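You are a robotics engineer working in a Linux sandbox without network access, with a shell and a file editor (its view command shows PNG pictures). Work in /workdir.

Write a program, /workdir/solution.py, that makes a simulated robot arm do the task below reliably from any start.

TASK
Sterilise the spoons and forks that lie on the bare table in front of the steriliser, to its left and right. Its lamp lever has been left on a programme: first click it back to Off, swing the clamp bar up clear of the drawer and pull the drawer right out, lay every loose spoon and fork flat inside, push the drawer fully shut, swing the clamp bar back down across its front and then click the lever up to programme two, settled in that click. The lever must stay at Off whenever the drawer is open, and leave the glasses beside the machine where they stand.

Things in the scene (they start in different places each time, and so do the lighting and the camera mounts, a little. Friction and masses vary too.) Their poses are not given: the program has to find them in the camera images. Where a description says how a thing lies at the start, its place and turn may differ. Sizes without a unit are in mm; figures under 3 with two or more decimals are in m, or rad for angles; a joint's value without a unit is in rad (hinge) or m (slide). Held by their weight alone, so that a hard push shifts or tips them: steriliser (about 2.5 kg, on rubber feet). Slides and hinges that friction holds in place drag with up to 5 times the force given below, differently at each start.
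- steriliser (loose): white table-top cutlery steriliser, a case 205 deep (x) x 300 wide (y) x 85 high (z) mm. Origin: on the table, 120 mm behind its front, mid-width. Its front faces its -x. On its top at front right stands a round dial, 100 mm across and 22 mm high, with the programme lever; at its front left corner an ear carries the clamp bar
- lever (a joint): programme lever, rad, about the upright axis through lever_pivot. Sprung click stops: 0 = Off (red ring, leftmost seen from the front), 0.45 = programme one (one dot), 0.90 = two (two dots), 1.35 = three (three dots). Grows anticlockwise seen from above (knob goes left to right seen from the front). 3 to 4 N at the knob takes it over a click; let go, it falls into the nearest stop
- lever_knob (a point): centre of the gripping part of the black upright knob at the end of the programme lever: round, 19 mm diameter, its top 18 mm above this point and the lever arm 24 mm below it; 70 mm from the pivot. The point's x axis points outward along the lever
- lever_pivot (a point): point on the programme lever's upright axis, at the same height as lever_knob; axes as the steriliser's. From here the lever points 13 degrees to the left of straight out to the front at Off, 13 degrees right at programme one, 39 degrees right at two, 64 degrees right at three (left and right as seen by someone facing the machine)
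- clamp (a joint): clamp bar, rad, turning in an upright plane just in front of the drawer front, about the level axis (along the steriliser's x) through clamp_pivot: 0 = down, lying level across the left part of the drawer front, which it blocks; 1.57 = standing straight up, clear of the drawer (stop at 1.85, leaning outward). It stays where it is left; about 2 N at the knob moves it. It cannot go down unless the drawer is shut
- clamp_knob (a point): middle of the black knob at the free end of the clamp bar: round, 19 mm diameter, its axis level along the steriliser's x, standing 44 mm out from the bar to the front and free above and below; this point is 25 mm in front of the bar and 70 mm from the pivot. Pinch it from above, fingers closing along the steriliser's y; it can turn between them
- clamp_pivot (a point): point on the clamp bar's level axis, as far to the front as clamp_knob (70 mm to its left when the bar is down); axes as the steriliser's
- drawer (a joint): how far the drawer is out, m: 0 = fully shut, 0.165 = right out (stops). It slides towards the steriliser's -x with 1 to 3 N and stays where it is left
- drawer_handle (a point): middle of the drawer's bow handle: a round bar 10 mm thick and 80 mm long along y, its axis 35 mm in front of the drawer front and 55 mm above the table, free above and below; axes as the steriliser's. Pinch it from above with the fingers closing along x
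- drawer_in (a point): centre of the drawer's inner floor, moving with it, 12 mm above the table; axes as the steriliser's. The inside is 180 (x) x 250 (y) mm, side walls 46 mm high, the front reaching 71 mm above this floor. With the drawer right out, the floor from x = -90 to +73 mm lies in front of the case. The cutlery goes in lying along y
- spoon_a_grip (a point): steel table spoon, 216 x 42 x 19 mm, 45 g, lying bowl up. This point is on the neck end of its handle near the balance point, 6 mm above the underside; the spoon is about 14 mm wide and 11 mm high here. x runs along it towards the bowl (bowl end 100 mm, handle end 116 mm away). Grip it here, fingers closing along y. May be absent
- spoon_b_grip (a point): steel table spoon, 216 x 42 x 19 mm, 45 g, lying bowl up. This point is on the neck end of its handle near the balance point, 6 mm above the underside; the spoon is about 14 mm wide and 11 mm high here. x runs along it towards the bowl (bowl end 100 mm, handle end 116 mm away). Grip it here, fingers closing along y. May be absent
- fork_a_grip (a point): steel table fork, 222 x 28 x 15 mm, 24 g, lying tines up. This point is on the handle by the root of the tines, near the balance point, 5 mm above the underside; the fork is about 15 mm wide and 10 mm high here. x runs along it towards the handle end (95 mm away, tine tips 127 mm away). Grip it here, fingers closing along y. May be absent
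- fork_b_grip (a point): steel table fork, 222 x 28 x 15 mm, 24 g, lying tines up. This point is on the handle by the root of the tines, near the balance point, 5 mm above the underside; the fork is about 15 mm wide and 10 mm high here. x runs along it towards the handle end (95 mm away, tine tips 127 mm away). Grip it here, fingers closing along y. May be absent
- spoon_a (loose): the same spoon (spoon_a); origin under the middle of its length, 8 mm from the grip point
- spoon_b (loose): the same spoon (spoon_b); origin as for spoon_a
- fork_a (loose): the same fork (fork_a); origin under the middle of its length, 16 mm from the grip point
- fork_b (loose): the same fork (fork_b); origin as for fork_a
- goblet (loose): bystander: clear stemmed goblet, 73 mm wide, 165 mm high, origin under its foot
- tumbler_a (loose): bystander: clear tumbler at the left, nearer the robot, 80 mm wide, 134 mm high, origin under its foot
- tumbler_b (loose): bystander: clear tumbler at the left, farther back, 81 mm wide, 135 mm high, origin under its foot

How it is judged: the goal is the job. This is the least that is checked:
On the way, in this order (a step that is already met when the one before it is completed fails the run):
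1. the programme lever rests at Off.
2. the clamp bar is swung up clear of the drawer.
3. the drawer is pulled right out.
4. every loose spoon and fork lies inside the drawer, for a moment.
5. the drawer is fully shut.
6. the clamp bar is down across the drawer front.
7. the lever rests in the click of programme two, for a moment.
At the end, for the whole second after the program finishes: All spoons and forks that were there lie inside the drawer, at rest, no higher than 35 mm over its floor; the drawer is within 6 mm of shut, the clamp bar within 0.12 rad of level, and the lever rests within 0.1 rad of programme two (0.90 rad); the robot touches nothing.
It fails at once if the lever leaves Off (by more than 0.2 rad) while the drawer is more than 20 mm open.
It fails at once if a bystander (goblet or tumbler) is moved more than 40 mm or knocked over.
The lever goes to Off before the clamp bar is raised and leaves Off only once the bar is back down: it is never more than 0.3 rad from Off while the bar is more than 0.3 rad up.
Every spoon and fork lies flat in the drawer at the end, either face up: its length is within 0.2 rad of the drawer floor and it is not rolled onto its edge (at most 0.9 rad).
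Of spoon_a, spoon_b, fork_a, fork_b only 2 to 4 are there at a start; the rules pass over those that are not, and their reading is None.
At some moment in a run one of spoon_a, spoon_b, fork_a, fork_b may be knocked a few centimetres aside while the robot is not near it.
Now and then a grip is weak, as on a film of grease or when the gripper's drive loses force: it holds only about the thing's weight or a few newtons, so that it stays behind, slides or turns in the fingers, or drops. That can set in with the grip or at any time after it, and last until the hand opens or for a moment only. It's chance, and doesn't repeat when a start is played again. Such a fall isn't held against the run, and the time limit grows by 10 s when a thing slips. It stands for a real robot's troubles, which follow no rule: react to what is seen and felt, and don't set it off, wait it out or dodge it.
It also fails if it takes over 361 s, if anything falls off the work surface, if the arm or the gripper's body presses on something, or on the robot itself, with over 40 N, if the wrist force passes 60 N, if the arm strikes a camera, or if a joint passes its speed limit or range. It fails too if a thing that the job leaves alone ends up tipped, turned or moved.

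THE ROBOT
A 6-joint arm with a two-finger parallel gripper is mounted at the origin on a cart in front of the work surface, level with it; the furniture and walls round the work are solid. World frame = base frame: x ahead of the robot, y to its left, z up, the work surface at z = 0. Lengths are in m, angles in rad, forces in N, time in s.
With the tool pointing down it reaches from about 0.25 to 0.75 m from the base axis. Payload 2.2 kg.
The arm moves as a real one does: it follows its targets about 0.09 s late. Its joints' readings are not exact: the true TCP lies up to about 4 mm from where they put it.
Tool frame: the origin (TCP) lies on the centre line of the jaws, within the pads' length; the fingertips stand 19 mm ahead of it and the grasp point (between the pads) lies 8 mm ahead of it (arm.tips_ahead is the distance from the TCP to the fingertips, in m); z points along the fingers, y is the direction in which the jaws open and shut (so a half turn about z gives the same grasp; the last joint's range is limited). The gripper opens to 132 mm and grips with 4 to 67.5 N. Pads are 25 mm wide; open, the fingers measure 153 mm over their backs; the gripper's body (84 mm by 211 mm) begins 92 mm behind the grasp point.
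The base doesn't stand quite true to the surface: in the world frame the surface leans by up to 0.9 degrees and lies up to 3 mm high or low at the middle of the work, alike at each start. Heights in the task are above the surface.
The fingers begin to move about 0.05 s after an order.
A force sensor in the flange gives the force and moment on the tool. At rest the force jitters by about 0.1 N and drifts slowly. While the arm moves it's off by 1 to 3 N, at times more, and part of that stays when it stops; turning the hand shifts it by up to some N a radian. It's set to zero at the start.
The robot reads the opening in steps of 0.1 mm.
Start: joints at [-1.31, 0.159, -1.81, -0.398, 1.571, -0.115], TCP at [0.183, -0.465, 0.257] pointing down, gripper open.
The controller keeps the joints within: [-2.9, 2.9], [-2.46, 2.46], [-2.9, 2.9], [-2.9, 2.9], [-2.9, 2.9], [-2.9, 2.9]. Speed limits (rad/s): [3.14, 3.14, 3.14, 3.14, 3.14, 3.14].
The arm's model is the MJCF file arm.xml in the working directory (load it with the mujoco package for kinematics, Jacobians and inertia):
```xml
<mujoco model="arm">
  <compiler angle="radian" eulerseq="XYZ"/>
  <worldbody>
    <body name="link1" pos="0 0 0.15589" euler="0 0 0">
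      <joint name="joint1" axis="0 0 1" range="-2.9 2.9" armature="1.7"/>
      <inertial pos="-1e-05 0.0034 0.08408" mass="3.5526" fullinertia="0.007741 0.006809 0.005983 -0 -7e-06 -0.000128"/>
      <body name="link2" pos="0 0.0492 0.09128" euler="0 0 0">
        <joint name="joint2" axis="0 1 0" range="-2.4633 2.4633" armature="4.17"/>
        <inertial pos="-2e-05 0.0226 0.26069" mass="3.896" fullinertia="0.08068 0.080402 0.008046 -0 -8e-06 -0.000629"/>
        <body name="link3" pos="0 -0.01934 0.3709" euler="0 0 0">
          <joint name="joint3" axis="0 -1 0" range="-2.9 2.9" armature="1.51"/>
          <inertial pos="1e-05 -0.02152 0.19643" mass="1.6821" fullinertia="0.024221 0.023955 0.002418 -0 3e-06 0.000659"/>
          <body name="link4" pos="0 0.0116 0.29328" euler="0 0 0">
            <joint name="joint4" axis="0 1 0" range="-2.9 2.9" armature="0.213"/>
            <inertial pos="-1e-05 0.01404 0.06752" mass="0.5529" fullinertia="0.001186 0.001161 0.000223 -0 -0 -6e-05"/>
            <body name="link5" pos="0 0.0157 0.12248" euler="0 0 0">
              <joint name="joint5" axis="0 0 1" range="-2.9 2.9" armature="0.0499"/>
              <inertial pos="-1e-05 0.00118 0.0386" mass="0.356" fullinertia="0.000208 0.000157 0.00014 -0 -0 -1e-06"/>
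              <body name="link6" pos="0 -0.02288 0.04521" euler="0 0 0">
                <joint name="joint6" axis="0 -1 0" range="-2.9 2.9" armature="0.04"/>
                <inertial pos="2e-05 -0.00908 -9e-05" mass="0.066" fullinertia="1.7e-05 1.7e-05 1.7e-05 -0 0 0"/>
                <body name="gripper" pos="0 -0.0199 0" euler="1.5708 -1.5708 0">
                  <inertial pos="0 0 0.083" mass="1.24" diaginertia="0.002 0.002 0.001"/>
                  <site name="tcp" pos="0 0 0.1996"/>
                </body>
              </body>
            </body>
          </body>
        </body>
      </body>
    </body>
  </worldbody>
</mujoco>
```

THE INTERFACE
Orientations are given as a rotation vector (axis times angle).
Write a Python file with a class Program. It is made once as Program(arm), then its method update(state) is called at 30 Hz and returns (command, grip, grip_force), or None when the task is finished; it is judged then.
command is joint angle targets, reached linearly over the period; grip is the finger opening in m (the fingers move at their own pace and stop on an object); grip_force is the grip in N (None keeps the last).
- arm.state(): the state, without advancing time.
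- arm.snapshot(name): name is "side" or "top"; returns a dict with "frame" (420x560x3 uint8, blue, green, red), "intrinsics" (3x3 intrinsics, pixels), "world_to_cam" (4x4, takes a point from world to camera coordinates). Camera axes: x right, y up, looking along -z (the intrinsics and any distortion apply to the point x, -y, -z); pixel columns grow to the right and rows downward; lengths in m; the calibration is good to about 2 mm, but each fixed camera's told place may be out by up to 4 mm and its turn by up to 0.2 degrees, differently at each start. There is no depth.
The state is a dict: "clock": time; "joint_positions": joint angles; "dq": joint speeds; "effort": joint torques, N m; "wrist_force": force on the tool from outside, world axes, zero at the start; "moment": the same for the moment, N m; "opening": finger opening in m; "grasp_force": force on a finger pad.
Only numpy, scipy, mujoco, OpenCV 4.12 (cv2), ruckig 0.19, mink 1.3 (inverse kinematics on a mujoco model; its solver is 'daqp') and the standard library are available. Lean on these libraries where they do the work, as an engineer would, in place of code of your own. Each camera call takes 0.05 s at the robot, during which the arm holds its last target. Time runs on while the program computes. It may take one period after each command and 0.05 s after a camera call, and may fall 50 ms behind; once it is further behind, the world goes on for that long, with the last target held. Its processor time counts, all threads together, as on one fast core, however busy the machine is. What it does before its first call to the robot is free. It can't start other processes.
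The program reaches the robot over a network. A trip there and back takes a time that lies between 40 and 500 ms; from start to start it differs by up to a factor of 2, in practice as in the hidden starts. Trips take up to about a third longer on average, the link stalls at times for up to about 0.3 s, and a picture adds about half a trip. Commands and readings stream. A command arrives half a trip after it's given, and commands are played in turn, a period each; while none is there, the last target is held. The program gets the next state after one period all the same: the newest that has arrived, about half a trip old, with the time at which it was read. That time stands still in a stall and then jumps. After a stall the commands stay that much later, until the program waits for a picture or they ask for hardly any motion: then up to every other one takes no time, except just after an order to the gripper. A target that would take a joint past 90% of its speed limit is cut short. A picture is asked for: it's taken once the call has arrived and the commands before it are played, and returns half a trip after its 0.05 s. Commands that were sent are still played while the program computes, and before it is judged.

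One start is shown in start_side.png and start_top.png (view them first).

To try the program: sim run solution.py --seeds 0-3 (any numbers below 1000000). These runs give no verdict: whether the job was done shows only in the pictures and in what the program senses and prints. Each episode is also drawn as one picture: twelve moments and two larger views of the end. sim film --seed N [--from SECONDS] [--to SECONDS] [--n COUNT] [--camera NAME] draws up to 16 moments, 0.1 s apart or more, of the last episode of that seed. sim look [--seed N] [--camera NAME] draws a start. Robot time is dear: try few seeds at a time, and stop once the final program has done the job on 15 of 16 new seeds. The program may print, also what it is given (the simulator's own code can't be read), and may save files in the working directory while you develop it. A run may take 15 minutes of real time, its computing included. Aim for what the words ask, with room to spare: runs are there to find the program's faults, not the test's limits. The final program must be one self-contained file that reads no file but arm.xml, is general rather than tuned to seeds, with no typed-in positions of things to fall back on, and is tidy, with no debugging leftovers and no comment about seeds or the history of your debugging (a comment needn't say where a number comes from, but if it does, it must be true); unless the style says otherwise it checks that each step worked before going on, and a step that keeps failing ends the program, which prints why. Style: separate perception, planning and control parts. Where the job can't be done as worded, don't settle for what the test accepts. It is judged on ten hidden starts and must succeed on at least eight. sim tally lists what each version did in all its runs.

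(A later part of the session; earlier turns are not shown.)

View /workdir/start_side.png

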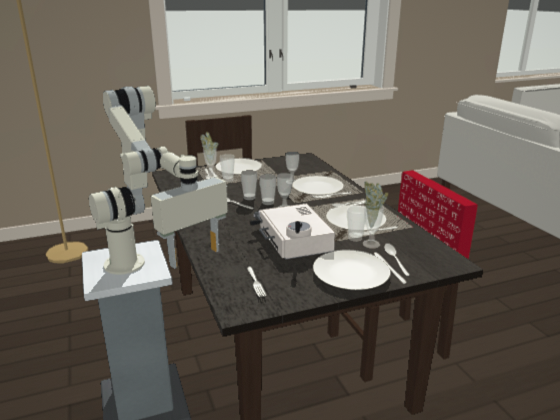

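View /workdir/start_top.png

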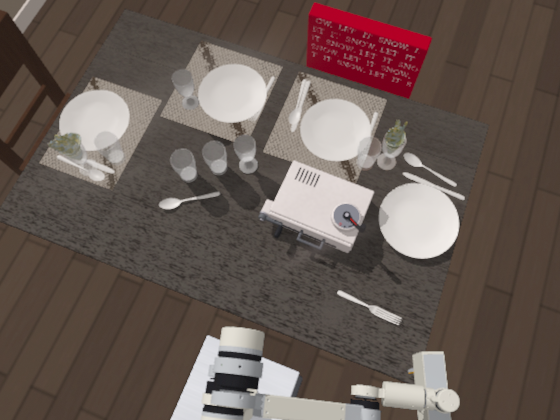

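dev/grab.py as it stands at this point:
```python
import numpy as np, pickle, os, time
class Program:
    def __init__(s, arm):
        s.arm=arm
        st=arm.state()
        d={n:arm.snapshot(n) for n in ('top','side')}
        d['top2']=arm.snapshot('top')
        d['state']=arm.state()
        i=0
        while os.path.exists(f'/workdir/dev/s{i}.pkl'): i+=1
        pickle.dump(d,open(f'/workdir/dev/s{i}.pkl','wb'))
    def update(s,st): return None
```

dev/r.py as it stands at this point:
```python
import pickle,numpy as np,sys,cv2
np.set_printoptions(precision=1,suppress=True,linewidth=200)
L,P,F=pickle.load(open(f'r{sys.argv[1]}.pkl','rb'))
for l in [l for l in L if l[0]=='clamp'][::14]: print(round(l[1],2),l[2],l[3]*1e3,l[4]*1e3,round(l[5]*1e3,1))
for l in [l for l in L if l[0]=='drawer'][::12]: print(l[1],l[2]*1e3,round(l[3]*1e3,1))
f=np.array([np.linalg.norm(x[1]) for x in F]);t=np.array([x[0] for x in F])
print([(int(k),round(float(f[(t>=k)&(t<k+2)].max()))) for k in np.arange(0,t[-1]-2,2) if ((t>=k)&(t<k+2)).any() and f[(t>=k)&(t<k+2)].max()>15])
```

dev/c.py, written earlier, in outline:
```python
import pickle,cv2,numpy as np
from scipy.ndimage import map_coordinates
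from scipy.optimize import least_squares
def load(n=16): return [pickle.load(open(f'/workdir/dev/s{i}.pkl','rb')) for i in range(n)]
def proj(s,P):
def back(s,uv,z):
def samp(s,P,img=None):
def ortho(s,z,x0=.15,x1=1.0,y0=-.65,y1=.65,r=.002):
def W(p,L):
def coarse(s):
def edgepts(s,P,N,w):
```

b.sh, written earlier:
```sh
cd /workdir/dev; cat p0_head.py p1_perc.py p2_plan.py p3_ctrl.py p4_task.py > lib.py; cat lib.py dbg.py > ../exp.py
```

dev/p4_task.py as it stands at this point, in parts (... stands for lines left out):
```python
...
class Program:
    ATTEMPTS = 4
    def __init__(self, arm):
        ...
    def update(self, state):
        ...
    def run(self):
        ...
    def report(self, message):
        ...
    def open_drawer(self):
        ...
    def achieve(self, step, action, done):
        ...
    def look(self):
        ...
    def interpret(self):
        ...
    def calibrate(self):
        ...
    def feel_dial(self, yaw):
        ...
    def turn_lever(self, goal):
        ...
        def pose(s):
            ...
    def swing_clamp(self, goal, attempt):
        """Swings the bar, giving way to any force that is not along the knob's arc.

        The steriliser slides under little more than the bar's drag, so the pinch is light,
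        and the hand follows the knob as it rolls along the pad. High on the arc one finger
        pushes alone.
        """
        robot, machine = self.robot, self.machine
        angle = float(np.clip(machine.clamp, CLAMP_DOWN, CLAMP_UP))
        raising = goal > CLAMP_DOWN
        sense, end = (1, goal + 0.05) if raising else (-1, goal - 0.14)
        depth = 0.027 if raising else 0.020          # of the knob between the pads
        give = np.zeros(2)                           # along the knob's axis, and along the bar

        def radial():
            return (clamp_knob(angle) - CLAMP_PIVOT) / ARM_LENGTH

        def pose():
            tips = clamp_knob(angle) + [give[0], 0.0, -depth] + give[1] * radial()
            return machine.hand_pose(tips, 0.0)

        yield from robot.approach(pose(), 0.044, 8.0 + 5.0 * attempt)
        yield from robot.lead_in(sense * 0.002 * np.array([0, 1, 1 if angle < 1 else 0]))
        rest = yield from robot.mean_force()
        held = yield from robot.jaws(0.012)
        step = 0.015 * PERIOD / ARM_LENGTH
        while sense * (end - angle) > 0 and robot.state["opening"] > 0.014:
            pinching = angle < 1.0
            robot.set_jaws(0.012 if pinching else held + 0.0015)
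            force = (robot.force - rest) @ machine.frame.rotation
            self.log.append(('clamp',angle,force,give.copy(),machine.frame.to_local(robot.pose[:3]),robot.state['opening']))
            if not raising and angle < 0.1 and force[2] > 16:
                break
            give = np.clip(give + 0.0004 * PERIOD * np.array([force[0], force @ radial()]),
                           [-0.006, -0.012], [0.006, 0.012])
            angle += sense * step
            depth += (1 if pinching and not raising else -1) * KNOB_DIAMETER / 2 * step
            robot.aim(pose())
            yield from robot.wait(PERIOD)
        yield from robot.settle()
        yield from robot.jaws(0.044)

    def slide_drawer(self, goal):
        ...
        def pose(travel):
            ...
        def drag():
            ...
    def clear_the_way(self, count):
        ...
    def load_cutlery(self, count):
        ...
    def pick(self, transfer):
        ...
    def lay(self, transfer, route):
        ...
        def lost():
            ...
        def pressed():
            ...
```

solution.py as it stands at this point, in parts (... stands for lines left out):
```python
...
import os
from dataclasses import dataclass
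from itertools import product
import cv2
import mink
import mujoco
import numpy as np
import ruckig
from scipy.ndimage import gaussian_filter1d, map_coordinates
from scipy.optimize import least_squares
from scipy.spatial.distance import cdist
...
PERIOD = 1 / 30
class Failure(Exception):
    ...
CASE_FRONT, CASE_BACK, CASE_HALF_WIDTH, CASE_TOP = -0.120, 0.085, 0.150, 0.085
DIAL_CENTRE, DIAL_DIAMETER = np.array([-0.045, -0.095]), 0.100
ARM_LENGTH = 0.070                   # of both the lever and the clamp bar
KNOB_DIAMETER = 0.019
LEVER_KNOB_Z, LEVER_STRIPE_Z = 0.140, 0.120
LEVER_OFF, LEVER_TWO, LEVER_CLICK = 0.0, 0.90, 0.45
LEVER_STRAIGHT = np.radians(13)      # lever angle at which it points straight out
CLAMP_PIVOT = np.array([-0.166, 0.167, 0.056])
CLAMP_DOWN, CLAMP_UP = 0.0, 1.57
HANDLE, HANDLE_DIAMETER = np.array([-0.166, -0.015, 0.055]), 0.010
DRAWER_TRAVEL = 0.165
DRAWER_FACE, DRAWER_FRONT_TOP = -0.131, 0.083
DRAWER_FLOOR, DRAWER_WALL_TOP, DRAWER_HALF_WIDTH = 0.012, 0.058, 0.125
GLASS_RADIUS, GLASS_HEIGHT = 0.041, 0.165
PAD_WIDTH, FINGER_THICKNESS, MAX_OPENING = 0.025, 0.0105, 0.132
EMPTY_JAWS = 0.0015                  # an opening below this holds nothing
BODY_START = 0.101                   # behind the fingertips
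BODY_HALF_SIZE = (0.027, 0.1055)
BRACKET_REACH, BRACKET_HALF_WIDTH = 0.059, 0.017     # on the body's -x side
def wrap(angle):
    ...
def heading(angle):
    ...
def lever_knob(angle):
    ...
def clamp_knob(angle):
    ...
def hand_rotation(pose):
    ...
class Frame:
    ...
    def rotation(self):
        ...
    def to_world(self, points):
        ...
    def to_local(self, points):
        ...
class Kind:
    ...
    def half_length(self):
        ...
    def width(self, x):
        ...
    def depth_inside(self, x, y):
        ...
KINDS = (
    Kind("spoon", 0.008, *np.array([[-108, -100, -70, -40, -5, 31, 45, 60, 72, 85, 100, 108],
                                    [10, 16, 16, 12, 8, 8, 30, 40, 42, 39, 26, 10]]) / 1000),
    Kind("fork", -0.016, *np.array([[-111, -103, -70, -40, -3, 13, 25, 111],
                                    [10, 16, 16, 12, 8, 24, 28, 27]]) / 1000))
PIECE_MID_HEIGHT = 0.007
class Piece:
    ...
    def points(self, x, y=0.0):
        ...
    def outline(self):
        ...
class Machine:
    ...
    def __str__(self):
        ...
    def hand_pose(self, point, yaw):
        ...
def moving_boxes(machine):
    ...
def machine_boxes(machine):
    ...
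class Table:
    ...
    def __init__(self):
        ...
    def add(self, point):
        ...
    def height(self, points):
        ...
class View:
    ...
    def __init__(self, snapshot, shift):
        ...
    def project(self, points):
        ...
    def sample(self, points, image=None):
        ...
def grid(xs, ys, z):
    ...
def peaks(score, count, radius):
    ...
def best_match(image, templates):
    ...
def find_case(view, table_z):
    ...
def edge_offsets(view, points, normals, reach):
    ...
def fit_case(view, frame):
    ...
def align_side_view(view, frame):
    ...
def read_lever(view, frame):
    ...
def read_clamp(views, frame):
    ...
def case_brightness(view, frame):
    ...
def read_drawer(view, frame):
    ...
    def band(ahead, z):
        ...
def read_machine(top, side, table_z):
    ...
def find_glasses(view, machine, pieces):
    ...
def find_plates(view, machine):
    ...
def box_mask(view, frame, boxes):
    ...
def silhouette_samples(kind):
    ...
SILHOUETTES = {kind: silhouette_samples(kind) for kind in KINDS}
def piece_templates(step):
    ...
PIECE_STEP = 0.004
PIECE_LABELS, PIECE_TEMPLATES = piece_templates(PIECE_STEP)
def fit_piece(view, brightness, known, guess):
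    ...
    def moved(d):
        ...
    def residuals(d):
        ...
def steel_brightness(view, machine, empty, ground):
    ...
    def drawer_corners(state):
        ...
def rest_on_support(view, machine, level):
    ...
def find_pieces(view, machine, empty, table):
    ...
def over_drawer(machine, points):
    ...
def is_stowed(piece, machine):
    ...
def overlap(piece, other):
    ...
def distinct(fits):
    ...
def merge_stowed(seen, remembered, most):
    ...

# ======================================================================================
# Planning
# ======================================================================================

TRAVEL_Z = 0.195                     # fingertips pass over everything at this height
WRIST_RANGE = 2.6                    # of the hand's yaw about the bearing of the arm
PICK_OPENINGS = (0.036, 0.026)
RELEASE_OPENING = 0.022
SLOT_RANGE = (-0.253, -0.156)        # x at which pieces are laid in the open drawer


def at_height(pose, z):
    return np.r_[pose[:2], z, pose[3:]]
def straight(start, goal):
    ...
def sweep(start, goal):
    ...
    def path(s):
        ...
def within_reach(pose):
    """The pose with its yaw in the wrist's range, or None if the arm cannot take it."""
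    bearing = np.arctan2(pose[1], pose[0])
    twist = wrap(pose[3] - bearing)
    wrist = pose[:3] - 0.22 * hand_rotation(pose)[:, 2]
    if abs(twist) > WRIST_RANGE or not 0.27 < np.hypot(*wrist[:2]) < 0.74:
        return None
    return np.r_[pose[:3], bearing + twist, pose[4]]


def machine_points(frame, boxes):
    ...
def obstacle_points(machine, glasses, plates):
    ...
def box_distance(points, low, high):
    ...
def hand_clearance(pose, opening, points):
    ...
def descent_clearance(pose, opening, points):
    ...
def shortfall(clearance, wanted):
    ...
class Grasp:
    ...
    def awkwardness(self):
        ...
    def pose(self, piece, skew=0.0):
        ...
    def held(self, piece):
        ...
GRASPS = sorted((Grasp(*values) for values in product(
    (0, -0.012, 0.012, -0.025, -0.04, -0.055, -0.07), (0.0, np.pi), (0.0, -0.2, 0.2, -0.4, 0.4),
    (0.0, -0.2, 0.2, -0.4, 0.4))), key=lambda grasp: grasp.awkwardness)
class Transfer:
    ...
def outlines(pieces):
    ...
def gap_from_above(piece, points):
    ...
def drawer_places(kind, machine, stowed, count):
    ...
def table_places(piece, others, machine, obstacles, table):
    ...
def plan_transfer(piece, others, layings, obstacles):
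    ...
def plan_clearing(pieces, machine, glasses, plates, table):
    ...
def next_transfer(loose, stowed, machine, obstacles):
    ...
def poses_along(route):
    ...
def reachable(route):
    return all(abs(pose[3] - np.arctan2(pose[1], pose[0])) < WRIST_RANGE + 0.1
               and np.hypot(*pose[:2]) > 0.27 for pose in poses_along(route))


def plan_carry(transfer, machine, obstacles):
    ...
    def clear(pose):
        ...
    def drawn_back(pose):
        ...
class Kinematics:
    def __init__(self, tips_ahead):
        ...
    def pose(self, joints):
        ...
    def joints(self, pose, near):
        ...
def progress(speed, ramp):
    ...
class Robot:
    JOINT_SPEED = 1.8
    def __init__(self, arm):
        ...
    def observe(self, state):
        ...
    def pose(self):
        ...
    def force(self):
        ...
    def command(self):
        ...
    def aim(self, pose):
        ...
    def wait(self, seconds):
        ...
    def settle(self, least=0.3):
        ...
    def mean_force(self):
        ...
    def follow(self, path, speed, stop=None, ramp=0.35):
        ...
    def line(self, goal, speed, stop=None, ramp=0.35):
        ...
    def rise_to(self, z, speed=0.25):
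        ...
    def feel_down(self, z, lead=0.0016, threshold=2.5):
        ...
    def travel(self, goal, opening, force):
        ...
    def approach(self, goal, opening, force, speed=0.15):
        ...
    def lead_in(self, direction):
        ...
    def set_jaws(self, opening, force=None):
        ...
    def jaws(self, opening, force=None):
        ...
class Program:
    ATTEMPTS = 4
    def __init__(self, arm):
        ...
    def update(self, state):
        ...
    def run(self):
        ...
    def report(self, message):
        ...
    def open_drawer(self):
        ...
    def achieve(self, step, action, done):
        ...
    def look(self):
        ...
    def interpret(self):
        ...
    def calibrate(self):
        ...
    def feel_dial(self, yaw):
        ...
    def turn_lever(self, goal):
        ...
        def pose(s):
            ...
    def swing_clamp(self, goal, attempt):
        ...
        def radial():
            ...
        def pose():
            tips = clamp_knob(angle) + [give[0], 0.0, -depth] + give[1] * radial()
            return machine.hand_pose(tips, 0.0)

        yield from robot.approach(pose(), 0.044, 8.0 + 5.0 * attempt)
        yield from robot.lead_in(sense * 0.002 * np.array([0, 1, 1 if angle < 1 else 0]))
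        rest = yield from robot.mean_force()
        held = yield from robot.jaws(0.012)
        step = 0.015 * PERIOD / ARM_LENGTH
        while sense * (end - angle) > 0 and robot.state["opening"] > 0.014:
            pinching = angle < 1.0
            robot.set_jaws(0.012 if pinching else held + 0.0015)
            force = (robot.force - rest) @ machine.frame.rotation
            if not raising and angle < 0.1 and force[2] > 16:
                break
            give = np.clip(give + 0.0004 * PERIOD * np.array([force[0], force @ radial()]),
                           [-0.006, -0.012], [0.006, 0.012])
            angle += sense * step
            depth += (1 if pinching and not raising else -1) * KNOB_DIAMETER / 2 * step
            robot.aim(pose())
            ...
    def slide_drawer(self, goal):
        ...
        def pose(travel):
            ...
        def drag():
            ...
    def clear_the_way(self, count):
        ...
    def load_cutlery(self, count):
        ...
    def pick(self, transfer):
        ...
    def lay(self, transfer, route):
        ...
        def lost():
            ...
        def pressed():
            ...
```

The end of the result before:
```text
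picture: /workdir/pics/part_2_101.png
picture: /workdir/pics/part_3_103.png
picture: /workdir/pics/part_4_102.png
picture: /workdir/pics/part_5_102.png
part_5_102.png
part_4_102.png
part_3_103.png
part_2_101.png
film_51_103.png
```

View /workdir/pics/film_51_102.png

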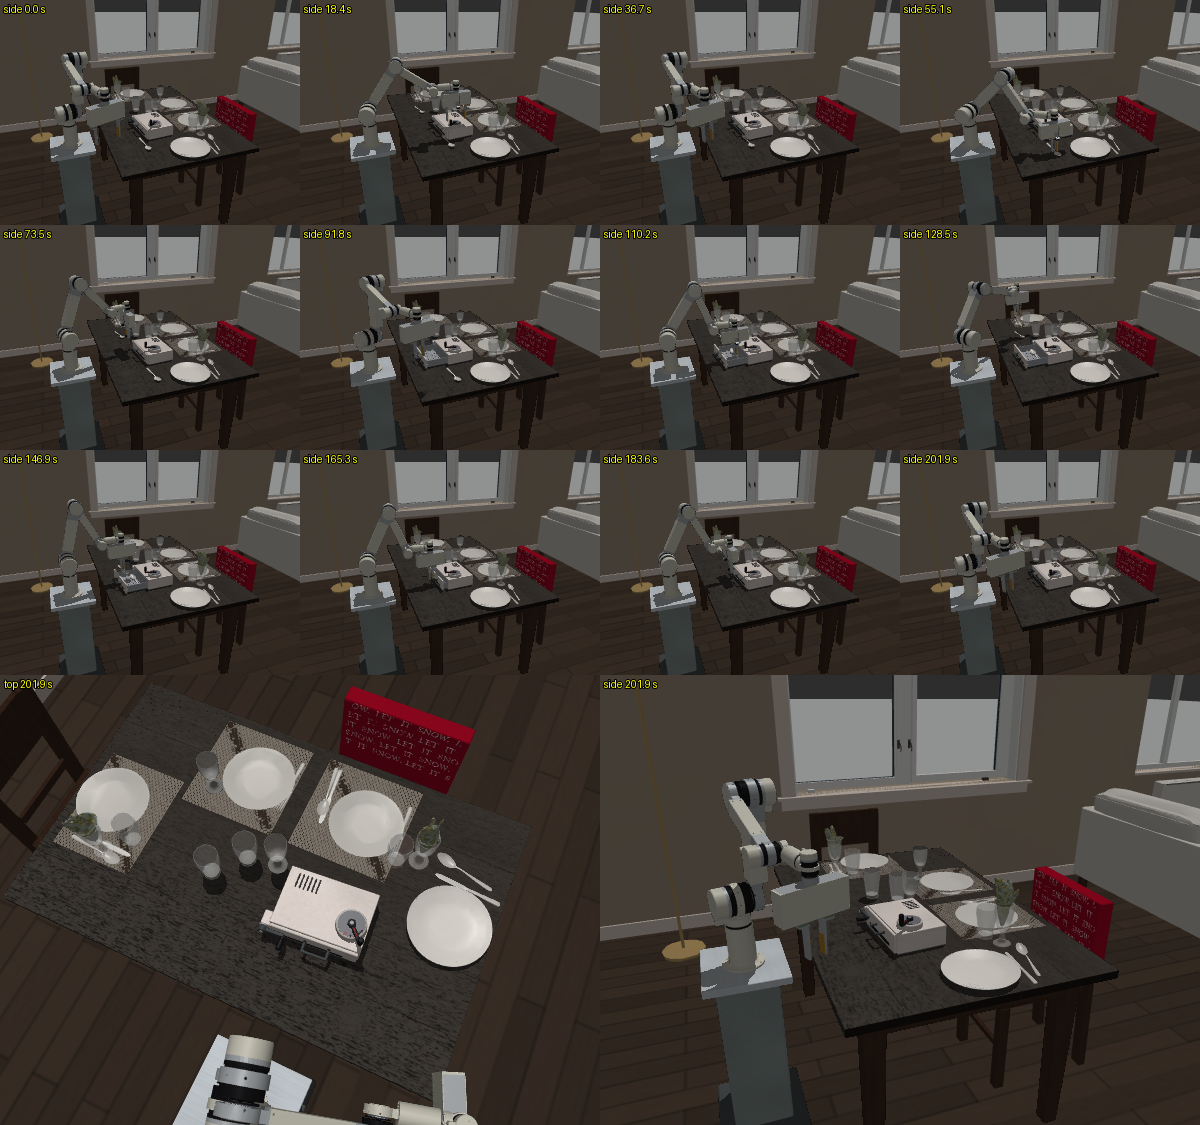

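```bash
cd /workdir; python - <<'E'
import cv2,numpy as np
I=[cv2.imread(f'pics/{n}.png') for n in('part_2_101','part_3_103','part_4_102')];print([i.shape for i in I])
def c(i,x,y,w): h=i.shape[0] if i.shape[1]<i.shape[0]*1.5 else i.shape[0]; s=h/420; return cv2.resize(i[int(y*s):int((y+w)*s),int(x*s):int((x+w)*s)],(600,600),interpolation=cv2.INTER_CUBIC)
cv2.imwrite('dev/m0.png',np.hstack([c(I[0],200,140,170),c(I[1],220,140,170),c(I[2],80,90,220)]))
E
```

View /workdir/dev/m0.png

View /workdir/pics/part_5_102.png

```text
[(450, 1200, 3), (450, 1200, 3), (450, 1200, 3)]
```

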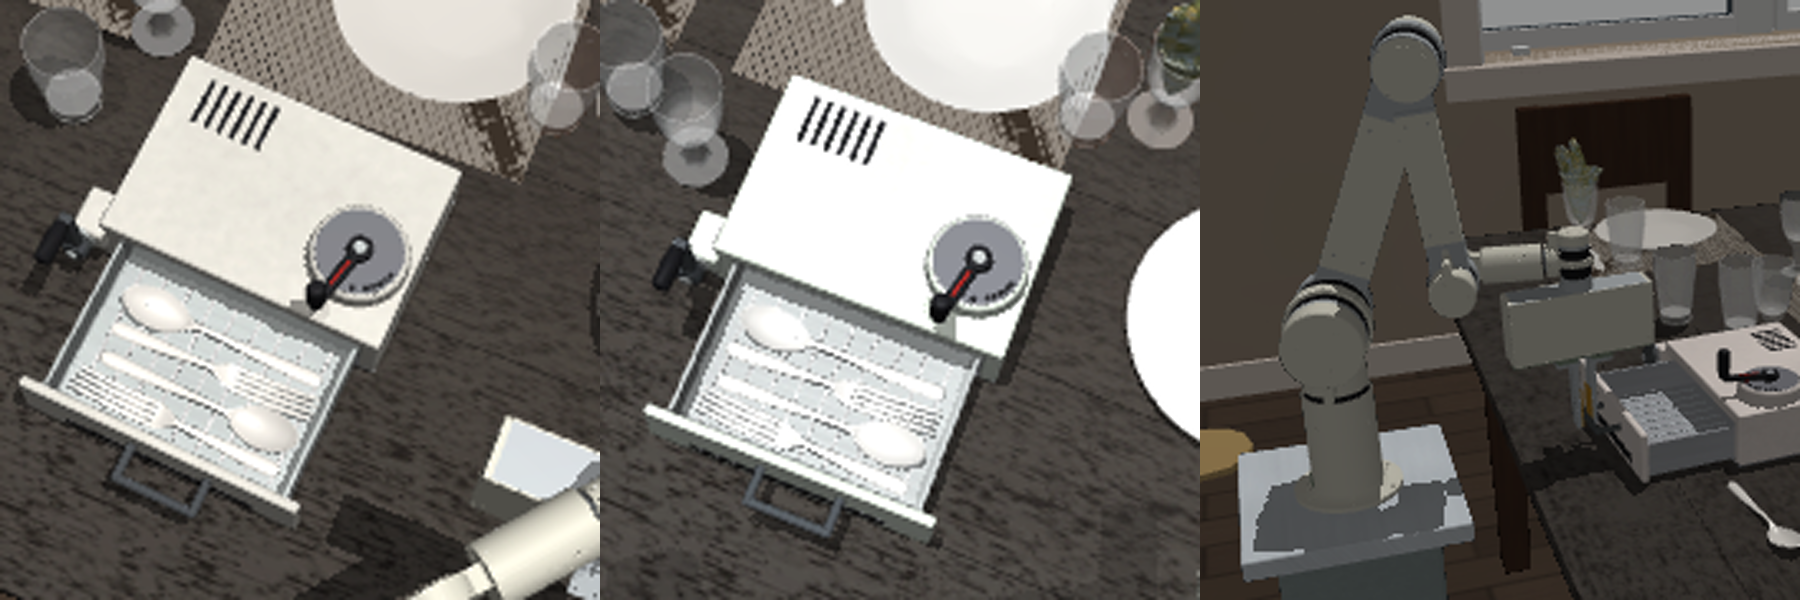

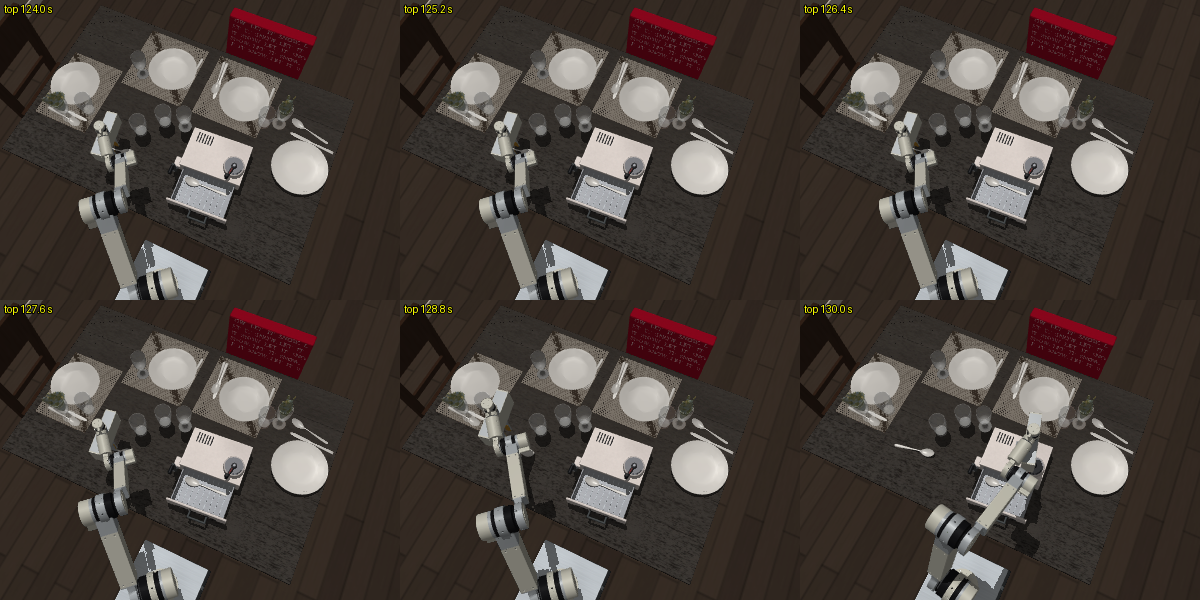

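```bash
cd /workdir/dev; sed -i 's/not 0.27 < np.hypot(\*wrist\[:2\]) < 0.74/not MIN_REACH < np.hypot(*wrist[:2]) < MAX_REACH/; s/np.hypot(\*pose\[:2\]) > 0.27 for/np.hypot(*pose[:2]) > MIN_REACH for/; s/^PICK_OPENINGS = /MIN_REACH, MAX_REACH = 0.29, 0.74    # of the wrist, with the hand at the table\nPICK_OPENINGS = /' p2_plan.py; sh b.sh; cd ..; grep -n REACH solution.py; sed -n '/^def outlines/,/^class Program/p' solution.py | head -150; md5sum solution.py; for s in 200-201 202-203 204-205 206-207; do sim run solution.py --seeds $s > dev/o$s.txt 2>&1 & done; wait; cat dev/o20*.txt | cut -c1-125
```

```text
53:BRACKET_REACH, BRACKET_HALF_WIDTH = 0.059, 0.017     # on the body's -x side
577:MIN_REACH, MAX_REACH = 0.29, 0.74    # of the wrist, with the hand at the table
607:    if abs(twist) > WRIST_RANGE or not MIN_REACH < np.hypot(*wrist[:2]) < MAX_REACH:
643:             ((-BRACKET_REACH, -1, -0.3), (0, BRACKET_HALF_WIDTH, -BODY_START)))
810:               and np.hypot(*pose[:2]) > MIN_REACH for pose in poses_along(route))
def outlines(pieces):
    return np.vstack([np.empty((0, 3))] + [piece.outline() for piece in pieces])


def gap_from_above(piece, points):
    return cdist(piece.outline()[:, :2], points[:, :2]).min(initial=1.0)


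def drawer_places(kind, machine, stowed, count):
    """(cost, piece) for the ways to lay a piece across the drawer, leaving room for `count`."""
    taken = outlines(stowed)
    slots = np.linspace(*SLOT_RANGE, 4) if count > 3 else np.linspace(-0.243, -0.163, count)
    options = []
    for x, yaw in product(np.r_[slots, np.linspace(*SLOT_RANGE, 10)], (-np.pi / 2, np.pi / 2)):
        centre = [x + DRAWER_TRAVEL - machine.drawer, 0.0, DRAWER_FLOOR + PIECE_MID_HEIGHT]
        piece = Piece(kind, machine.frame.to_world(centre), machine.frame.yaw + yaw)
        gaps = cdist(piece.outline()[:, :2], taken[:, :2]).min(axis=1, initial=1.0)
        closeness = 4 * max(0.0, 1 - gaps.min() / 0.01) + 30 * np.mean(gaps < 0.004)
        options.append((closeness + 100 * abs(slots - x).min() - 2 * x, piece))
    return sorted(options, key=lambda option: option[0])


def table_places(piece, others, machine, obstacles, table):
    """(cost, piece) for free places beside the open drawer."""
    options = []
    for x, y, yaw in product((-0.15, -0.2, -0.25), (-0.29, 0.32, 0.4), (-np.pi / 2, np.pi / 2)):
        centre = machine.frame.to_world([x, y, 0.0])
        centre[2] = table.height(centre) + PIECE_MID_HEIGHT
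        spot = Piece(piece.kind, centre, machine.frame.yaw + yaw)
        pose = np.r_[centre, spot.yaw, 0.0]
        if (gap_from_above(spot, np.vstack([obstacles, outlines(others)])) > 0.025
                and hand_clearance(pose, PICK_OPENINGS[0], obstacles) > 0.03):
            options.append((np.linalg.norm(centre - piece.centre), spot))
    return sorted(options, key=lambda option: option[0])


def plan_transfer(piece, others, layings, obstacles):
    """The cheapest way to take this piece and lay it in one of these places, or None."""
    neighbours = outlines(others)
    best = None
    nearby = obstacles[np.linalg.norm((obstacles - piece.centre)[:, :2], axis=1) < 0.25]
    for grasp in GRASPS:
        bound = (best.cost if best else np.inf) - layings[0][0]
        if grasp.awkwardness >= bound:
            break
        pick = grasp.pose(piece, grasp.skew)
        if pick is None:
            continue
        extra = 0.04 * abs(grasp.skew)
        crowding, opening = min(
            (shortfall(hand_clearance(pick, opening + extra, neighbours), 0.008) / 2 + rank,
             opening + extra) for rank, opening in enumerate(PICK_OPENINGS))
        pick_cost = (grasp.awkwardness + crowding
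                     + shortfall(descent_clearance(pick, opening, nearby), 0.02))
        if grasp.skew and pick_cost < bound:
            pick_cost += shortfall(gap_from_above(grasp.held(piece), nearby) - 0.008, 0.01)
        for laying_cost, target in layings:
            cost = pick_cost + laying_cost
            if best and cost >= best.cost:
                break
            place = grasp.pose(target)
            if place is None:
                continue
            room = hand_clearance(place, RELEASE_OPENING, neighbours)
            cost += (shortfall(descent_clearance(place, RELEASE_OPENING, obstacles), 0.011)
                     + min(shortfall(room, 0.005) / 2, 10))
            if best is None or cost < best.cost:
                best = Transfer(piece, grasp, opening, pick, place, target, crowding,
                                room < 0.004, cost)
    return best


def plan_clearing(pieces, machine, glasses, plates, table):
    """A move to a free place for a piece that the raised bar or open drawer would obstruct."""
    opened = Machine(machine.frame, machine.lever, CLAMP_UP, DRAWER_TRAVEL)
    now, later = (obstacle_points(state, glasses, plates) for state in (machine, opened))
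    moving = machine_points(opened.frame, moving_boxes(opened))
    for piece in pieces:
        others = [other for other in pieces if other is not piece]
        direct = plan_transfer(piece, [], drawer_places(piece.kind, opened, [], 4), later)
        cost = (direct.cost if direct else np.inf) + 10 * (gap_from_above(piece, moving) < 0.008)
        places = table_places(piece, others, machine, later, table) if cost > 5 else []
        early = places and plan_transfer(piece, others, places, now)
        if early and early.cost < min(cost - 4, 15):
            return early, plan_carry(early, machine, now)
    return None


def next_transfer(loose, stowed, machine, obstacles):
    """Of the pieces that no other crowds, the most awkward, while the drawer has most room."""
    plans = [plan_transfer(piece, [other for other in loose + stowed if other is not piece],
                           drawer_places(piece.kind, machine, stowed, len(loose + stowed)),
                           obstacles) for piece in loose]
    plans = [plan for plan in plans if plan and plan.cost < 40]
    if not plans:
        raise Failure("the hand cannot get at the remaining cutlery without hitting something")
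    return min(plans, key=lambda plan: (round(plan.crowding), -plan.cost))


def poses_along(route):
    return [straight(a, b)(s) for a, b in zip(route, route[1:]) for s in np.linspace(0, 1, 20)]


def reachable(route):
    return all(abs(pose[3] - np.arctan2(pose[1], pose[0])) < WRIST_RANGE + 0.1
               and np.hypot(*pose[:2]) > MIN_REACH for pose in poses_along(route))


def plan_carry(transfer, machine, obstacles):
    """Waypoints from above the pick to above the place, as low as they safely can be."""
    pick, place = transfer.pick, transfer.place
    load = (transfer.grasp.held(transfer.piece).outline() - pick[:3]) @ hand_rotation(pick)
    low, high = load.min(axis=0), load.max(axis=0)

    def clear(pose):
        local = (obstacles - pose[:3]) @ hand_rotation(pose)
        return min(box_distance(local, low, high), hand_clearance(pose, 0.015, obstacles)) > 0.018

    def drawn_back(pose):
        excess = machine.frame.to_local(pose[:3])[0] - SLOT_RANGE[0] - 0.02
        return pose - np.r_[max(excess, 0.0) * heading(machine.frame.yaw), 0, 0]

    routes = ([pick, place], [pick, drawn_back(place), place],
              [pick, drawn_back(pick), drawn_back(place), place])
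    for z, stops in product((0.085, 0.11, 0.15), routes):
        route = [at_height(stop, z) for stop in stops]
        if reachable(route) and all(clear(pose) for pose in poses_along(route)):
            return route
    return [at_height(stop, TRAVEL_Z) for stop in routes[-1 if reachable(routes[-1]) else 0]]


# ======================================================================================
# Control. Motions are generators that yield one command per period.
# ======================================================================================

class Kinematics:
    def __init__(self, tips_ahead):
        path = os.path.join(os.path.dirname(os.path.abspath(__file__)), "arm.xml")
        model = mujoco.MjModel.from_xml_path(path if os.path.exists(path) else "arm.xml")
        self.tips_ahead = tips_ahead
        self.configuration = mink.Configuration(model)
        self.task = mink.FrameTask("tcp", "site", position_cost=1.0, orientation_cost=0.3)
        self.limits = [mink.ConfigurationLimit(model)]

    def pose(self, joints):
        self.configuration.update(joints)
        tcp = self.configuration.get_transform_frame_to_world("tcp", "site").as_matrix()
        yaw = joints[0] + wrap(np.arctan2(tcp[0, 1], -tcp[1, 1]) - joints[0])
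        lean = np.arctan2(-tcp[2, 0], -tcp[2, 2])
        return np.r_[tcp[:3, 3] + self.tips_ahead * tcp[:3, 2], yaw, lean]
8bbf6108955d83679b23aa567d1992a1  solution.py
seed 200: ran (161.56 s, 4.38 s of it while the program computed)
  peaks (forces smoothed over 0.04 s; joint_speed as a share of its limit): {'wrist_N': 22.15, 'joint_speed': 0.58}
  printed:
     36.0 s  turn the lever to Off: done (lever -0.02, clamp -0.05, drawer 0.001, case at 0.715 0.012 turned 0.080)
     55.3 s  raise the clamp bar: done (lever -0.02, clamp 1.56, drawer 0.001, case at 0.715 0.012 turned 0.080)
     70.2 s  open the drawer: done (lever -0.02, clamp 1.56, drawer 0.164, case at 0.715 0.012 turned 0.080)
     70.2 s  of 2 pieces, 0 seen in the drawer, 2 loose
     93.1 s  of 2 pieces, 1 seen in the drawer, 1 loose
    116.1 s  of 2 pieces, 2 seen in the drawer, 0 loose
    131.6 s  shut the drawer: done (lever -0.02, clamp 1.56, drawer 0.001, case at 0.715 0.012 turned 0.080)
    149.9 s  lower the clamp bar: done (lever -0.02, clamp -0.06, drawer 0.001, case at 0.715 0.012 turned 0.084)
    159.5 s  select programme two: done (lever 0.90, clamp -0.06, drawer 0.001, case at 0.715 0.012 turned 0.084)
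    159.5 s  finished
seed 201: stopped at 169.26 s: the program took too long in real time, or broke the connection (169.26 s, 5.56 s of it while 
  peaks (forces smoothed over 0.04 s; joint_speed as a share of its limit): {'wrist_N': 21.97, 'joint_speed': 0.57}
  printed:
     38.4 s  turn the lever to Off: done (lever -0.01, clamp -0.05, drawer 0.001, case at 0.677 0.094 turned -0.045)
     58.5 s  raise the clamp bar: done (lever -0.01, clamp 1.54, drawer 0.001, case at 0.677 0.095 turned -0.054)
     74.8 s  open the drawer: done (lever -0.01, clamp 1.54, drawer 0.165, case at 0.677 0.095 turned -0.054)
     74.8 s  of 2 pieces, 0 seen in the drawer, 2 loose
     99.5 s  of 2 pieces, 1 seen in the drawer, 1 loose
    123.0 s  of 2 pieces, 2 seen in the drawer, 0 loose
    139.6 s  shut the drawer: done (lever -0.02, clamp 1.55, drawer 0.001, case at 0.679 0.095 turned -0.052)
    158.6 s  lower the clamp bar: done (lever -0.02, clamp -0.05, drawer 0.001, case at 0.679 0.094 turned -0.049)
    168.6 s  select programme two: done (lever 0.89, clamp -0.05, drawer 0.001, case at 0.679 0.094 turned -0.049)
    168.6 s  finished
seed 200 drawn, picture: /workdir/pics/film_55_200.png
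seed 201 drawn, picture: /workdir/pics/film_55_201.png
2 run
seed 202: ran (157.07 s, 2.81 s of it while the program computed)
  peaks (forces smoothed over 0.04 s; joint_speed as a share of its limit): {'wrist_N': 22.09, 'joint_speed': 0.57}
  printed:
     34.9 s  turn the lever to Off: done (lever 0.00, clamp -0.06, drawer 0.002, case at 0.675 -0.000 turned -0.035)
     53.8 s  raise the clamp bar: done (lever 0.01, clamp 1.60, drawer 0.002, case at 0.675 0.000 turned -0.037)
     68.8 s  open the drawer: done (lever 0.00, clamp 1.60, drawer 0.166, case at 0.675 0.000 turned -0.038)
     68.8 s  of 2 pieces, 0 seen in the drawer, 2 loose
     90.1 s  of 2 pieces, 1 seen in the drawer, 1 loose
    113.0 s  of 2 pieces, 2 seen in the drawer, 0 loose
    127.9 s  shut the drawer: done (lever -0.00, clamp 1.60, drawer 0.002, case at 0.676 0.000 turned -0.036)
    146.2 s  lower the clamp bar: done (lever -0.00, clamp -0.07, drawer 0.002, case at 0.676 -0.001 turned -0.031)
    155.3 s  select programme two: done (lever 0.88, clamp -0.07, drawer 0.002, case at 0.676 -0.001 turned -0.031)
    155.3 s  finished
seed 203: stopped at 179.16 s: the program took too long in real time, or broke the connection (179.16 s, 6.15 s of it while 
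  peaks (forces smoothed over 0.04 s; joint_speed as a share of its limit): {'wrist_N': 33.42, 'joint_speed': 0.57}
  printed:
     36.5 s  turn the lever to Off: done (lever -0.00, clamp -0.03, drawer 0.000, case at 0.723 0.133 turned -0.023)
     56.4 s  raise the clamp bar: done (lever 0.01, clamp 1.59, drawer 0.000, case at 0.723 0.133 turned -0.027)
     71.9 s  open the drawer: done (lever 0.01, clamp 1.59, drawer 0.164, case at 0.723 0.133 turned -0.027)
     71.9 s  of 4 pieces, 0 seen in the drawer, 4 loose
     92.3 s  of 4 pieces, 1 seen in the drawer, 3 loose
    102.8 s  the fork slipped out of the fingers
    106.3 s  of 4 pieces, 1 seen in the drawer, 3 loose
    127.7 s  of 4 pieces, 2 seen in the drawer, 2 loose
    153.0 s  of 4 pieces, 3 seen in the drawer, 1 loose
    178.8 s  of 4 pieces, 4 seen in the drawer, 0 loose
    Exception ignored in: <_io.TextIOWrapper mode='rw' encoding='UTF-8'>
    Traceback (most recent call last):
    BrokenPipeError: [Errno 32] Broken pipe
seed 202 drawn, picture: /workdir/pics/film_59_202.png
seed 203 drawn, picture: /workdir/pics/film_59_203.png
2 run
seed 204: stopped at 178.35 s: the program took too long in real time, or broke the connection (178.35 s, 4.29 s of it while 
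  peaks (forces smoothed over 0.04 s; joint_speed as a share of its limit): {'wrist_N': 22.27, 'joint_speed': 0.63}
  printed:
     36.2 s  turn the lever to Off: done (lever -0.02, clamp -0.01, drawer -0.000, case at 0.724 0.107 turned -0.067)
     36.2 s  moving a fork clear of the bar and the drawer
     79.6 s  raise the clamp bar: fell short (lever -0.02, clamp 1.39, drawer -0.001, case at 0.722 0.116 turned -0.110)
     92.0 s  raise the clamp bar: fell short (lever -0.02, clamp 1.41, drawer -0.000, case at 0.721 0.125 turned -0.144)
    104.6 s  raise the clamp bar: done (lever -0.02, clamp 1.42, drawer -0.000, case at 0.719 0.134 turned -0.171)
    120.3 s  open the drawer: done (lever -0.02, clamp 1.42, drawer 0.163, case at 0.719 0.134 turned -0.171)
    120.3 s  of 4 pieces, 0 seen in the drawer, 4 loose
    129.5 s  the spoon slipped out of the fingers
    131.7 s  of 4 pieces, 0 seen in the drawer, 4 loose
    156.2 s  of 4 pieces, 1 seen in the drawer, 3 loose
    177.8 s  of 4 pieces, 2 seen in the drawer, 2 loose
    Exception ignored in: <_io.TextIOWrapper mode='rw' encoding='UTF-8'>
    Traceback (most recent call last):
    BrokenPipeError: [Errno 32] Broken pipe
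seed 205: stopped at 168.17 s: the program took too long in real time, or broke the connection (168.17 s, 4.71 s of it while 
  peaks (forces smoothed over 0.04 s; joint_speed as a share of its limit): {'wrist_N': 20.52, 'joint_speed': 0.58}
  printed:
     37.9 s  turn the lever to Off: done (lever -0.02, clamp 0.00, drawer 0.015, case at 0.675 0.049 turned -0.076)
     37.9 s  moving a spoon clear of the bar and the drawer
     88.0 s  raise the clamp bar: done (lever -0.01, clamp 1.61, drawer 0.015, case at 0.675 0.049 turned -0.076)
    103.3 s  open the drawer: done (lever -0.02, clamp 1.61, drawer 0.174, case at 0.675 0.049 turned -0.076)
    103.3 s  of 2 pieces, 0 seen in the drawer, 2 loose
    115.5 s  the spoon slipped out of the fingers
    119.2 s  of 2 pieces, 0 seen in the drawer, 2 loose
    144.6 s  of 2 pieces, 1 seen in the drawer, 1 loose
    167.5 s  of 2 pieces, 2 seen in the drawer, 0 loose
seed 204 drawn, picture: /workdir/pics/film_57_204.png
seed 205 drawn, picture: /workdir/pics/film_57_205.png
2 run
seed 206: stopped at 172.81 s: the program took too long in real time, or broke the connection (172.81 s, 5.92 s of it while 
  peaks (forces smoothed over 0.04 s; joint_speed as a share of its limit): {'wrist_N': 24.78, 'joint_speed': 0.57}
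  printed:
     34.1 s  turn the lever to Off: done (lever -0.04, clamp -0.05, drawer 0.000, case at 0.652 -0.023 turned -0.010)
     34.1 s  moving a spoon clear of the bar and the drawer
     74.6 s  raise the clamp bar: done (lever -0.03, clamp 1.69, drawer 0.000, case at 0.652 -0.023 turned -0.011)
     89.4 s  open the drawer: done (lever -0.03, clamp 1.70, drawer 0.164, case at 0.652 -0.023 turned -0.011)
     89.4 s  of 3 pieces, 0 seen in the drawer, 3 loose
    111.1 s  of 3 pieces, 1 seen in the drawer, 2 loose
    133.8 s  of 3 pieces, 2 seen in the drawer, 1 loose
    157.1 s  of 3 pieces, 3 seen in the drawer, 0 loose
    172.4 s  shut the drawer: done (lever -0.03, clamp 1.70, drawer 0.000, case at 0.652 -0.023 turned -0.011)
seed 207: ran (160.99 s, 4.03 s of it while the program computed)
  peaks (forces smoothed over 0.04 s; joint_speed as a share of its limit): {'wrist_N': 26.46, 'joint_speed': 0.56}
  printed:
     36.7 s  turn the lever to Off: done (lever -0.02, clamp -0.07, drawer 0.001, case at 0.660 -0.017 turned -0.039)
     55.8 s  raise the clamp bar: done (lever -0.02, clamp 1.71, drawer 0.001, case at 0.660 -0.017 turned -0.039)
     71.1 s  open the drawer: done (lever -0.02, clamp 1.55, drawer 0.166, case at 0.660 -0.017 turned -0.039)
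     71.1 s  of 2 pieces, 0 seen in the drawer, 2 loose
     92.2 s  of 2 pieces, 1 seen in the drawer, 1 loose
    115.6 s  of 2 pieces, 2 seen in the drawer, 0 loose
    131.4 s  shut the drawer: done (lever -0.02, clamp 1.55, drawer 0.001, case at 0.660 -0.017 turned -0.039)
    149.6 s  lower the clamp bar: done (lever -0.02, clamp -0.08, drawer 0.001, case at 0.660 -0.017 turned -0.039)
    159.1 s  select programme two: done (lever 0.88, clamp -0.08, drawer 0.001, case at 0.660 -0.017 turned -0.039)
    159.1 s  finished
seed 206 drawn, picture: /workdir/pics/film_54_206.png
seed 207 drawn, picture: /workdir/pics/film_54_207.png
2 run
```

```bash
cd /workdir/dev; python - <<'E'
s=open('p4_task.py').read()
a=s.index("            give = np.clip(give + 0.0004");b=s.index("            robot.aim(pose())")
s=s[:a]+'''            yielding = np.array([force[0], 0.0 if pressing else force @ radial()])
            give = np.clip(give + 0.0004 * PERIOD * yielding, [-0.006, -0.012], [0.006, 0.012])
            angle += sense * step
            if pressing:
                depth += 0.04 * step
            else:
                depth += (1 if pinching and not raising else -1) * KNOB_DIAMETER / 2 * step
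'''+s[b:]
s=s.replace("            pinching = angle < 1.0\n","            pinching, pressing = angle < 1.0, raising and angle > 1.3\n").replace('''        pushes alone.
''','''        pushes alone, and near the top it rubs downwards too, which loads the machine's feet.
''')
open('p4_task.py','w').write(s)
E
sh b.sh; cat > cut.py <<'E'


import time
_Q=Program
class Program(_Q):
    def __init__(s,a): s.t0=time.time(),time.process_time();super().__init__(a)
    def clear_the_way(s,c): yield from ()
    def open_drawer(s):
        yield from s.achieve("lower", lambda n: s.swing_clamp(CLAMP_DOWN, n), lambda m: m.clamp < .05)
        print('wall',time.time()-s.t0[0],'cpu',time.process_time()-s.t0[1]);raise Failure('cut');yield
E
cat lib.py dbg.py cut.py > ../expc.py; cd ..; time sim run expc.py --seeds 204; sim run dev/grab.py --seeds 205 | grep ran; cd dev; ls r*.pkl s3[6-9].pkl; python r.py 7 | head -19; python - <<'E'
from c import *
d=pickle.load(open('s36.pkl','rb'));cv2.imwrite('m0.png',cv2.resize(d['top']['frame'][160:270,230:370],None,fx=7,fy=7,interpolation=cv2.INTER_CUBIC))
E
```

View /workdir/dev/m0.png

```text
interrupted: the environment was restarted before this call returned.
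```

```text
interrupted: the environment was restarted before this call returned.
```

Call bash:
```json
{"restart": true}
```

```bash
cd /workdir; md5sum solution.py; grep -n pressing solution.py dev/p4_task.py; ls -lt . dev | head -30; pgrep -af 'sim ' ; timeout 20 sim tally
```

```text
d656a190d756c4be704e55709a898baf  solution.py
solution.py:1188:            pinching, pressing = angle < 1.0, raising and angle > 1.3
solution.py:1193:            yielding = np.array([force[0], 0.0 if pressing else force @ radial()])
solution.py:1196:            if pressing:
dev/p4_task.py:174:            pinching, pressing = angle < 1.0, raising and angle > 1.3
dev/p4_task.py:180:            yielding = np.array([force[0], 0.0 if pressing else force @ radial()])
dev/p4_task.py:183:            if pressing:
.:
total 812
-rw-r--r-- 1 agent agent  62355 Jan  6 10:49 expc.py
drwxr-xr-x 2 agent agent   4096 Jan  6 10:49 dev
-rw-r--r-- 1 agent agent  59990 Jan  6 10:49 solution.py
-rw-r--r-- 1 agent agent  61959 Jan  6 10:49 exp.py
drwxr-xr-x 2 agent agent   4096 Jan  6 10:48 pics
-rw-r--r-- 1 agent agent  60797 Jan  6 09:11 expi.py
-rw-r--r-- 1 agent agent   2059 Jan  1  1970 arm.xml
-rw-r--r-- 1 agent agent 259754 Jan  1  1970 start_side.png
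-rw-r--r-- 1 agent agent 301793 Jan  1  1970 start_top.png

dev:
total 202176
-rw-r--r-- 1 agent agent      396 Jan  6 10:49 cut.py
-rw-r--r-- 1 agent agent    61006 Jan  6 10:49 lib.py
-rw-r--r-- 1 agent agent    15865 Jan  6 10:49 p4_task.py
-rw-r--r-- 1 agent agent     2486 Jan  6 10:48 o202-203.txt
-rw-r--r-- 1 agent agent     2564 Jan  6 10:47 o204-205.txt
-rw-r--r-- 1 agent agent     2199 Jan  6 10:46 o206-207.txt
-rw-r--r-- 1 agent agent     2319 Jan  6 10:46 o200-201.txt
-rw-r--r-- 1 agent agent    11915 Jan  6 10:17 p2_plan.py
-rw-r--r-- 1 agent agent  1207014 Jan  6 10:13 m0.png
-rw-r--r-- 1 agent agent      664 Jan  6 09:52 td.py
-rw-r--r-- 1 agent agent    18219 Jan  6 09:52 p1_perc.py
-rw-r--r-- 1 agent agent    60308 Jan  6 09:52 libold.py
-rw-r--r-- 1 agent agent      208 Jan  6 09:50 b.sh
-rw-r--r-- 1 agent agent     7186 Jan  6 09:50 p0_head.py
-rw-r--r-- 1 agent agent     1399 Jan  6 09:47 tr.py
-rw-r--r-- 1 agent agent 16477671 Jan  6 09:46 r6.pkl
versions 1-1: 2 runs
version 2, dev/grab.py: 34 runs, on seeds 2-35; peak wrist force 0 N, highest fall 0 mm, largest shift of a thing to be left alone 0 mm
version 3, exp.py: 1 runs, on seeds 1; peak wrist force 39 N, highest fall 0 mm, largest shift of a thing to be left alone 0 mm
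version 4, exp.py: 1 runs, on seeds 14; peak wrist force 22 N, highest fall 0 mm, largest shift of a thing to be left alone 0 mm
version 5, exp.py: 1 runs, on seeds 14; peak wrist force 13 N, highest fall 0 mm, largest shift of a thing to be left alone 0 mm
version 6, exp.py: 1 runs, on seeds 14; peak wrist force 28 N, highest fall 19 mm, largest shift of a thing to be left alone 0 mm
version 7, exp.py: 1 runs, on seeds 9; peak wrist force 23 N, highest fall 68 mm, largest shift of a thing to be left alone 0 mm
version 8, exp2.py: 1 runs, on seeds 3; peak wrist force 2 N, highest fall 0 mm, largest shift of a thing to be left alone 0 mm
version 9, exp.py: 3 runs, on seeds 8,20,33; peak wrist force 23 N, highest fall 0 mm, largest shift of a thing to be left alone 0 mm
version 10, expi.py: 2 runs, on seeds 4,10; peak wrist force 26 N, highest fall 74 mm, largest shift of a thing to be left alone 0 mm
version 11, solution.py: 4 runs, on seeds 100-103; peak wrist force 29 N, highest fall 0 mm, largest shift of a thing to be left alone 0 mm
version 12, solution.py: 8 runs, on seeds 200-207; peak wrist force 33 N, highest fall 1 mm, largest shift of a thing to be left alone 0 mm
version 13, expc.py: 1 runs, on seeds 204; peak wrist force 14 N, highest fall 0 mm, largest shift of a thing to be left alone 0 mm
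The program as it stands hasn't run.
```

```bash
cd /workdir; cp solution.py dev/untested_press.py; python - <<'E'
import hashlib
s=open('solution.py').read()
a=s.index("            yielding = np.array([force[0]");b=s.index("            robot.aim(pose())")
s=s[:a]+'''            give = np.clip(give + 0.0004 * PERIOD * np.array([force[0], force @ radial()]),
                           [-0.006, -0.012], [0.006, 0.012])
            angle += sense * step
            depth += (1 if pinching and not raising else -1) * KNOB_DIAMETER / 2 * step
'''+s[b:]
s=s.replace("            pinching, pressing = angle < 1.0, raising and angle > 1.3\n","            pinching = angle < 1.0\n").replace("pushes alone, and near the top it rubs downwards too, which loads the machine's feet.","pushes alone.")
print('v12 match',hashlib.md5(s.encode()).hexdigest()=='8bbf6108955d83679b23aa567d1992a1');open('dev/v12.py','w').write(s)
s=s.replace("MIN_REACH, MAX_REACH = 0.29, 0.74    # of the wrist, with the hand at the table\n","").replace("MIN_REACH","0.27").replace("MAX_REACH","0.74")
open('solution.py','w').write(s)
E
python -c "import solution"; grep -n -i -E "print\(|self\.log|pickle|seed|debug" solution.py; timeout 20 sim tally | tail -4; ls dev/r7.pkl
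(s=$(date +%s); timeout 500 sim run solution.py --seeds 205; echo "wall $(( $(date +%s)-s )) s") > dev/o205.txt 2>&1 &
sleep 1
```

```bash
cd /workdir; for i in $(seq 100); do grep -q '^wall' dev/o205.txt && break; sleep 5; done; cut -c1-150 dev/o205.txt
```

```text
v12 match True
1063:        print(f"{self.robot.state['clock']:5.1f} s  {message}")
version 10, expi.py: 2 runs, on seeds 4,10; peak wrist force 26 N, highest fall 74 mm, largest shift of a thing to be left alone 0 mm
version 11, solution.py as it stands: 4 runs, on seeds 100-103; peak wrist force 29 N, highest fall 0 mm, largest shift of a thing to be left alone 0 mm
version 12, solution.py: 8 runs, on seeds 200-207; peak wrist force 33 N, highest fall 1 mm, largest shift of a thing to be left alone 0 mm
version 13, expc.py: 1 runs, on seeds 204; peak wrist force 14 N, highest fall 0 mm, largest shift of a thing to be left alone 0 mm
ls: cannot access 'dev/r7.pkl': No such file or directory
```

```text
seed 205: ran (205.63 s, 5.66 s of it while the program computed)
  peaks (forces smoothed over 0.04 s; joint_speed as a share of its limit): {'wrist_N': 24.59, 'joint_speed': 0.58}
  printed:
     38.0 s  turn the lever to Off: done (lever -0.02, clamp 0.00, drawer 0.015, case at 0.675 0.049 turned -0.076)
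     38.0 s  moving a spoon clear of the bar and the drawer
     87.0 s  raise the clamp bar: done (lever -0.01, clamp 1.61, drawer 0.015, case at 0.675 0.049 turned -0.076)
    102.3 s  open the drawer: done (lever -0.01, clamp 1.61, drawer 0.175, case at 0.675 0.049 turned -0.076)
    102.3 s  of 2 pieces, 0 seen in the drawer, 2 loose
    127.5 s  of 2 pieces, 1 seen in the drawer, 1 loose
    150.5 s  of 2 pieces, 2 seen in the drawer, 0 loose
    165.6 s  shut the drawer: fell short (lever -0.01, clamp 1.61, drawer 0.015, case at 0.670 0.050 turned -0.076)
    178.1 s  shut the drawer: fell short (lever -0.01, clamp 1.61, drawer 0.015, case at 0.671 0.050 turned -0.076)
    190.9 s  shut the drawer: fell short (lever -0.02, clamp 1.62, drawer 0.015, case at 0.673 0.050 turned -0.076)
    203.7 s  shut the drawer: fell short (lever -0.02, clamp 1.62, drawer 0.015, case at 0.673 0.050 turned -0.076)
    203.7 s  stopped: could not shut the drawer in 4 attempts
seed 205 drawn, picture: /workdir/pics/film_61_205.png
1 run
wall 497 s
```

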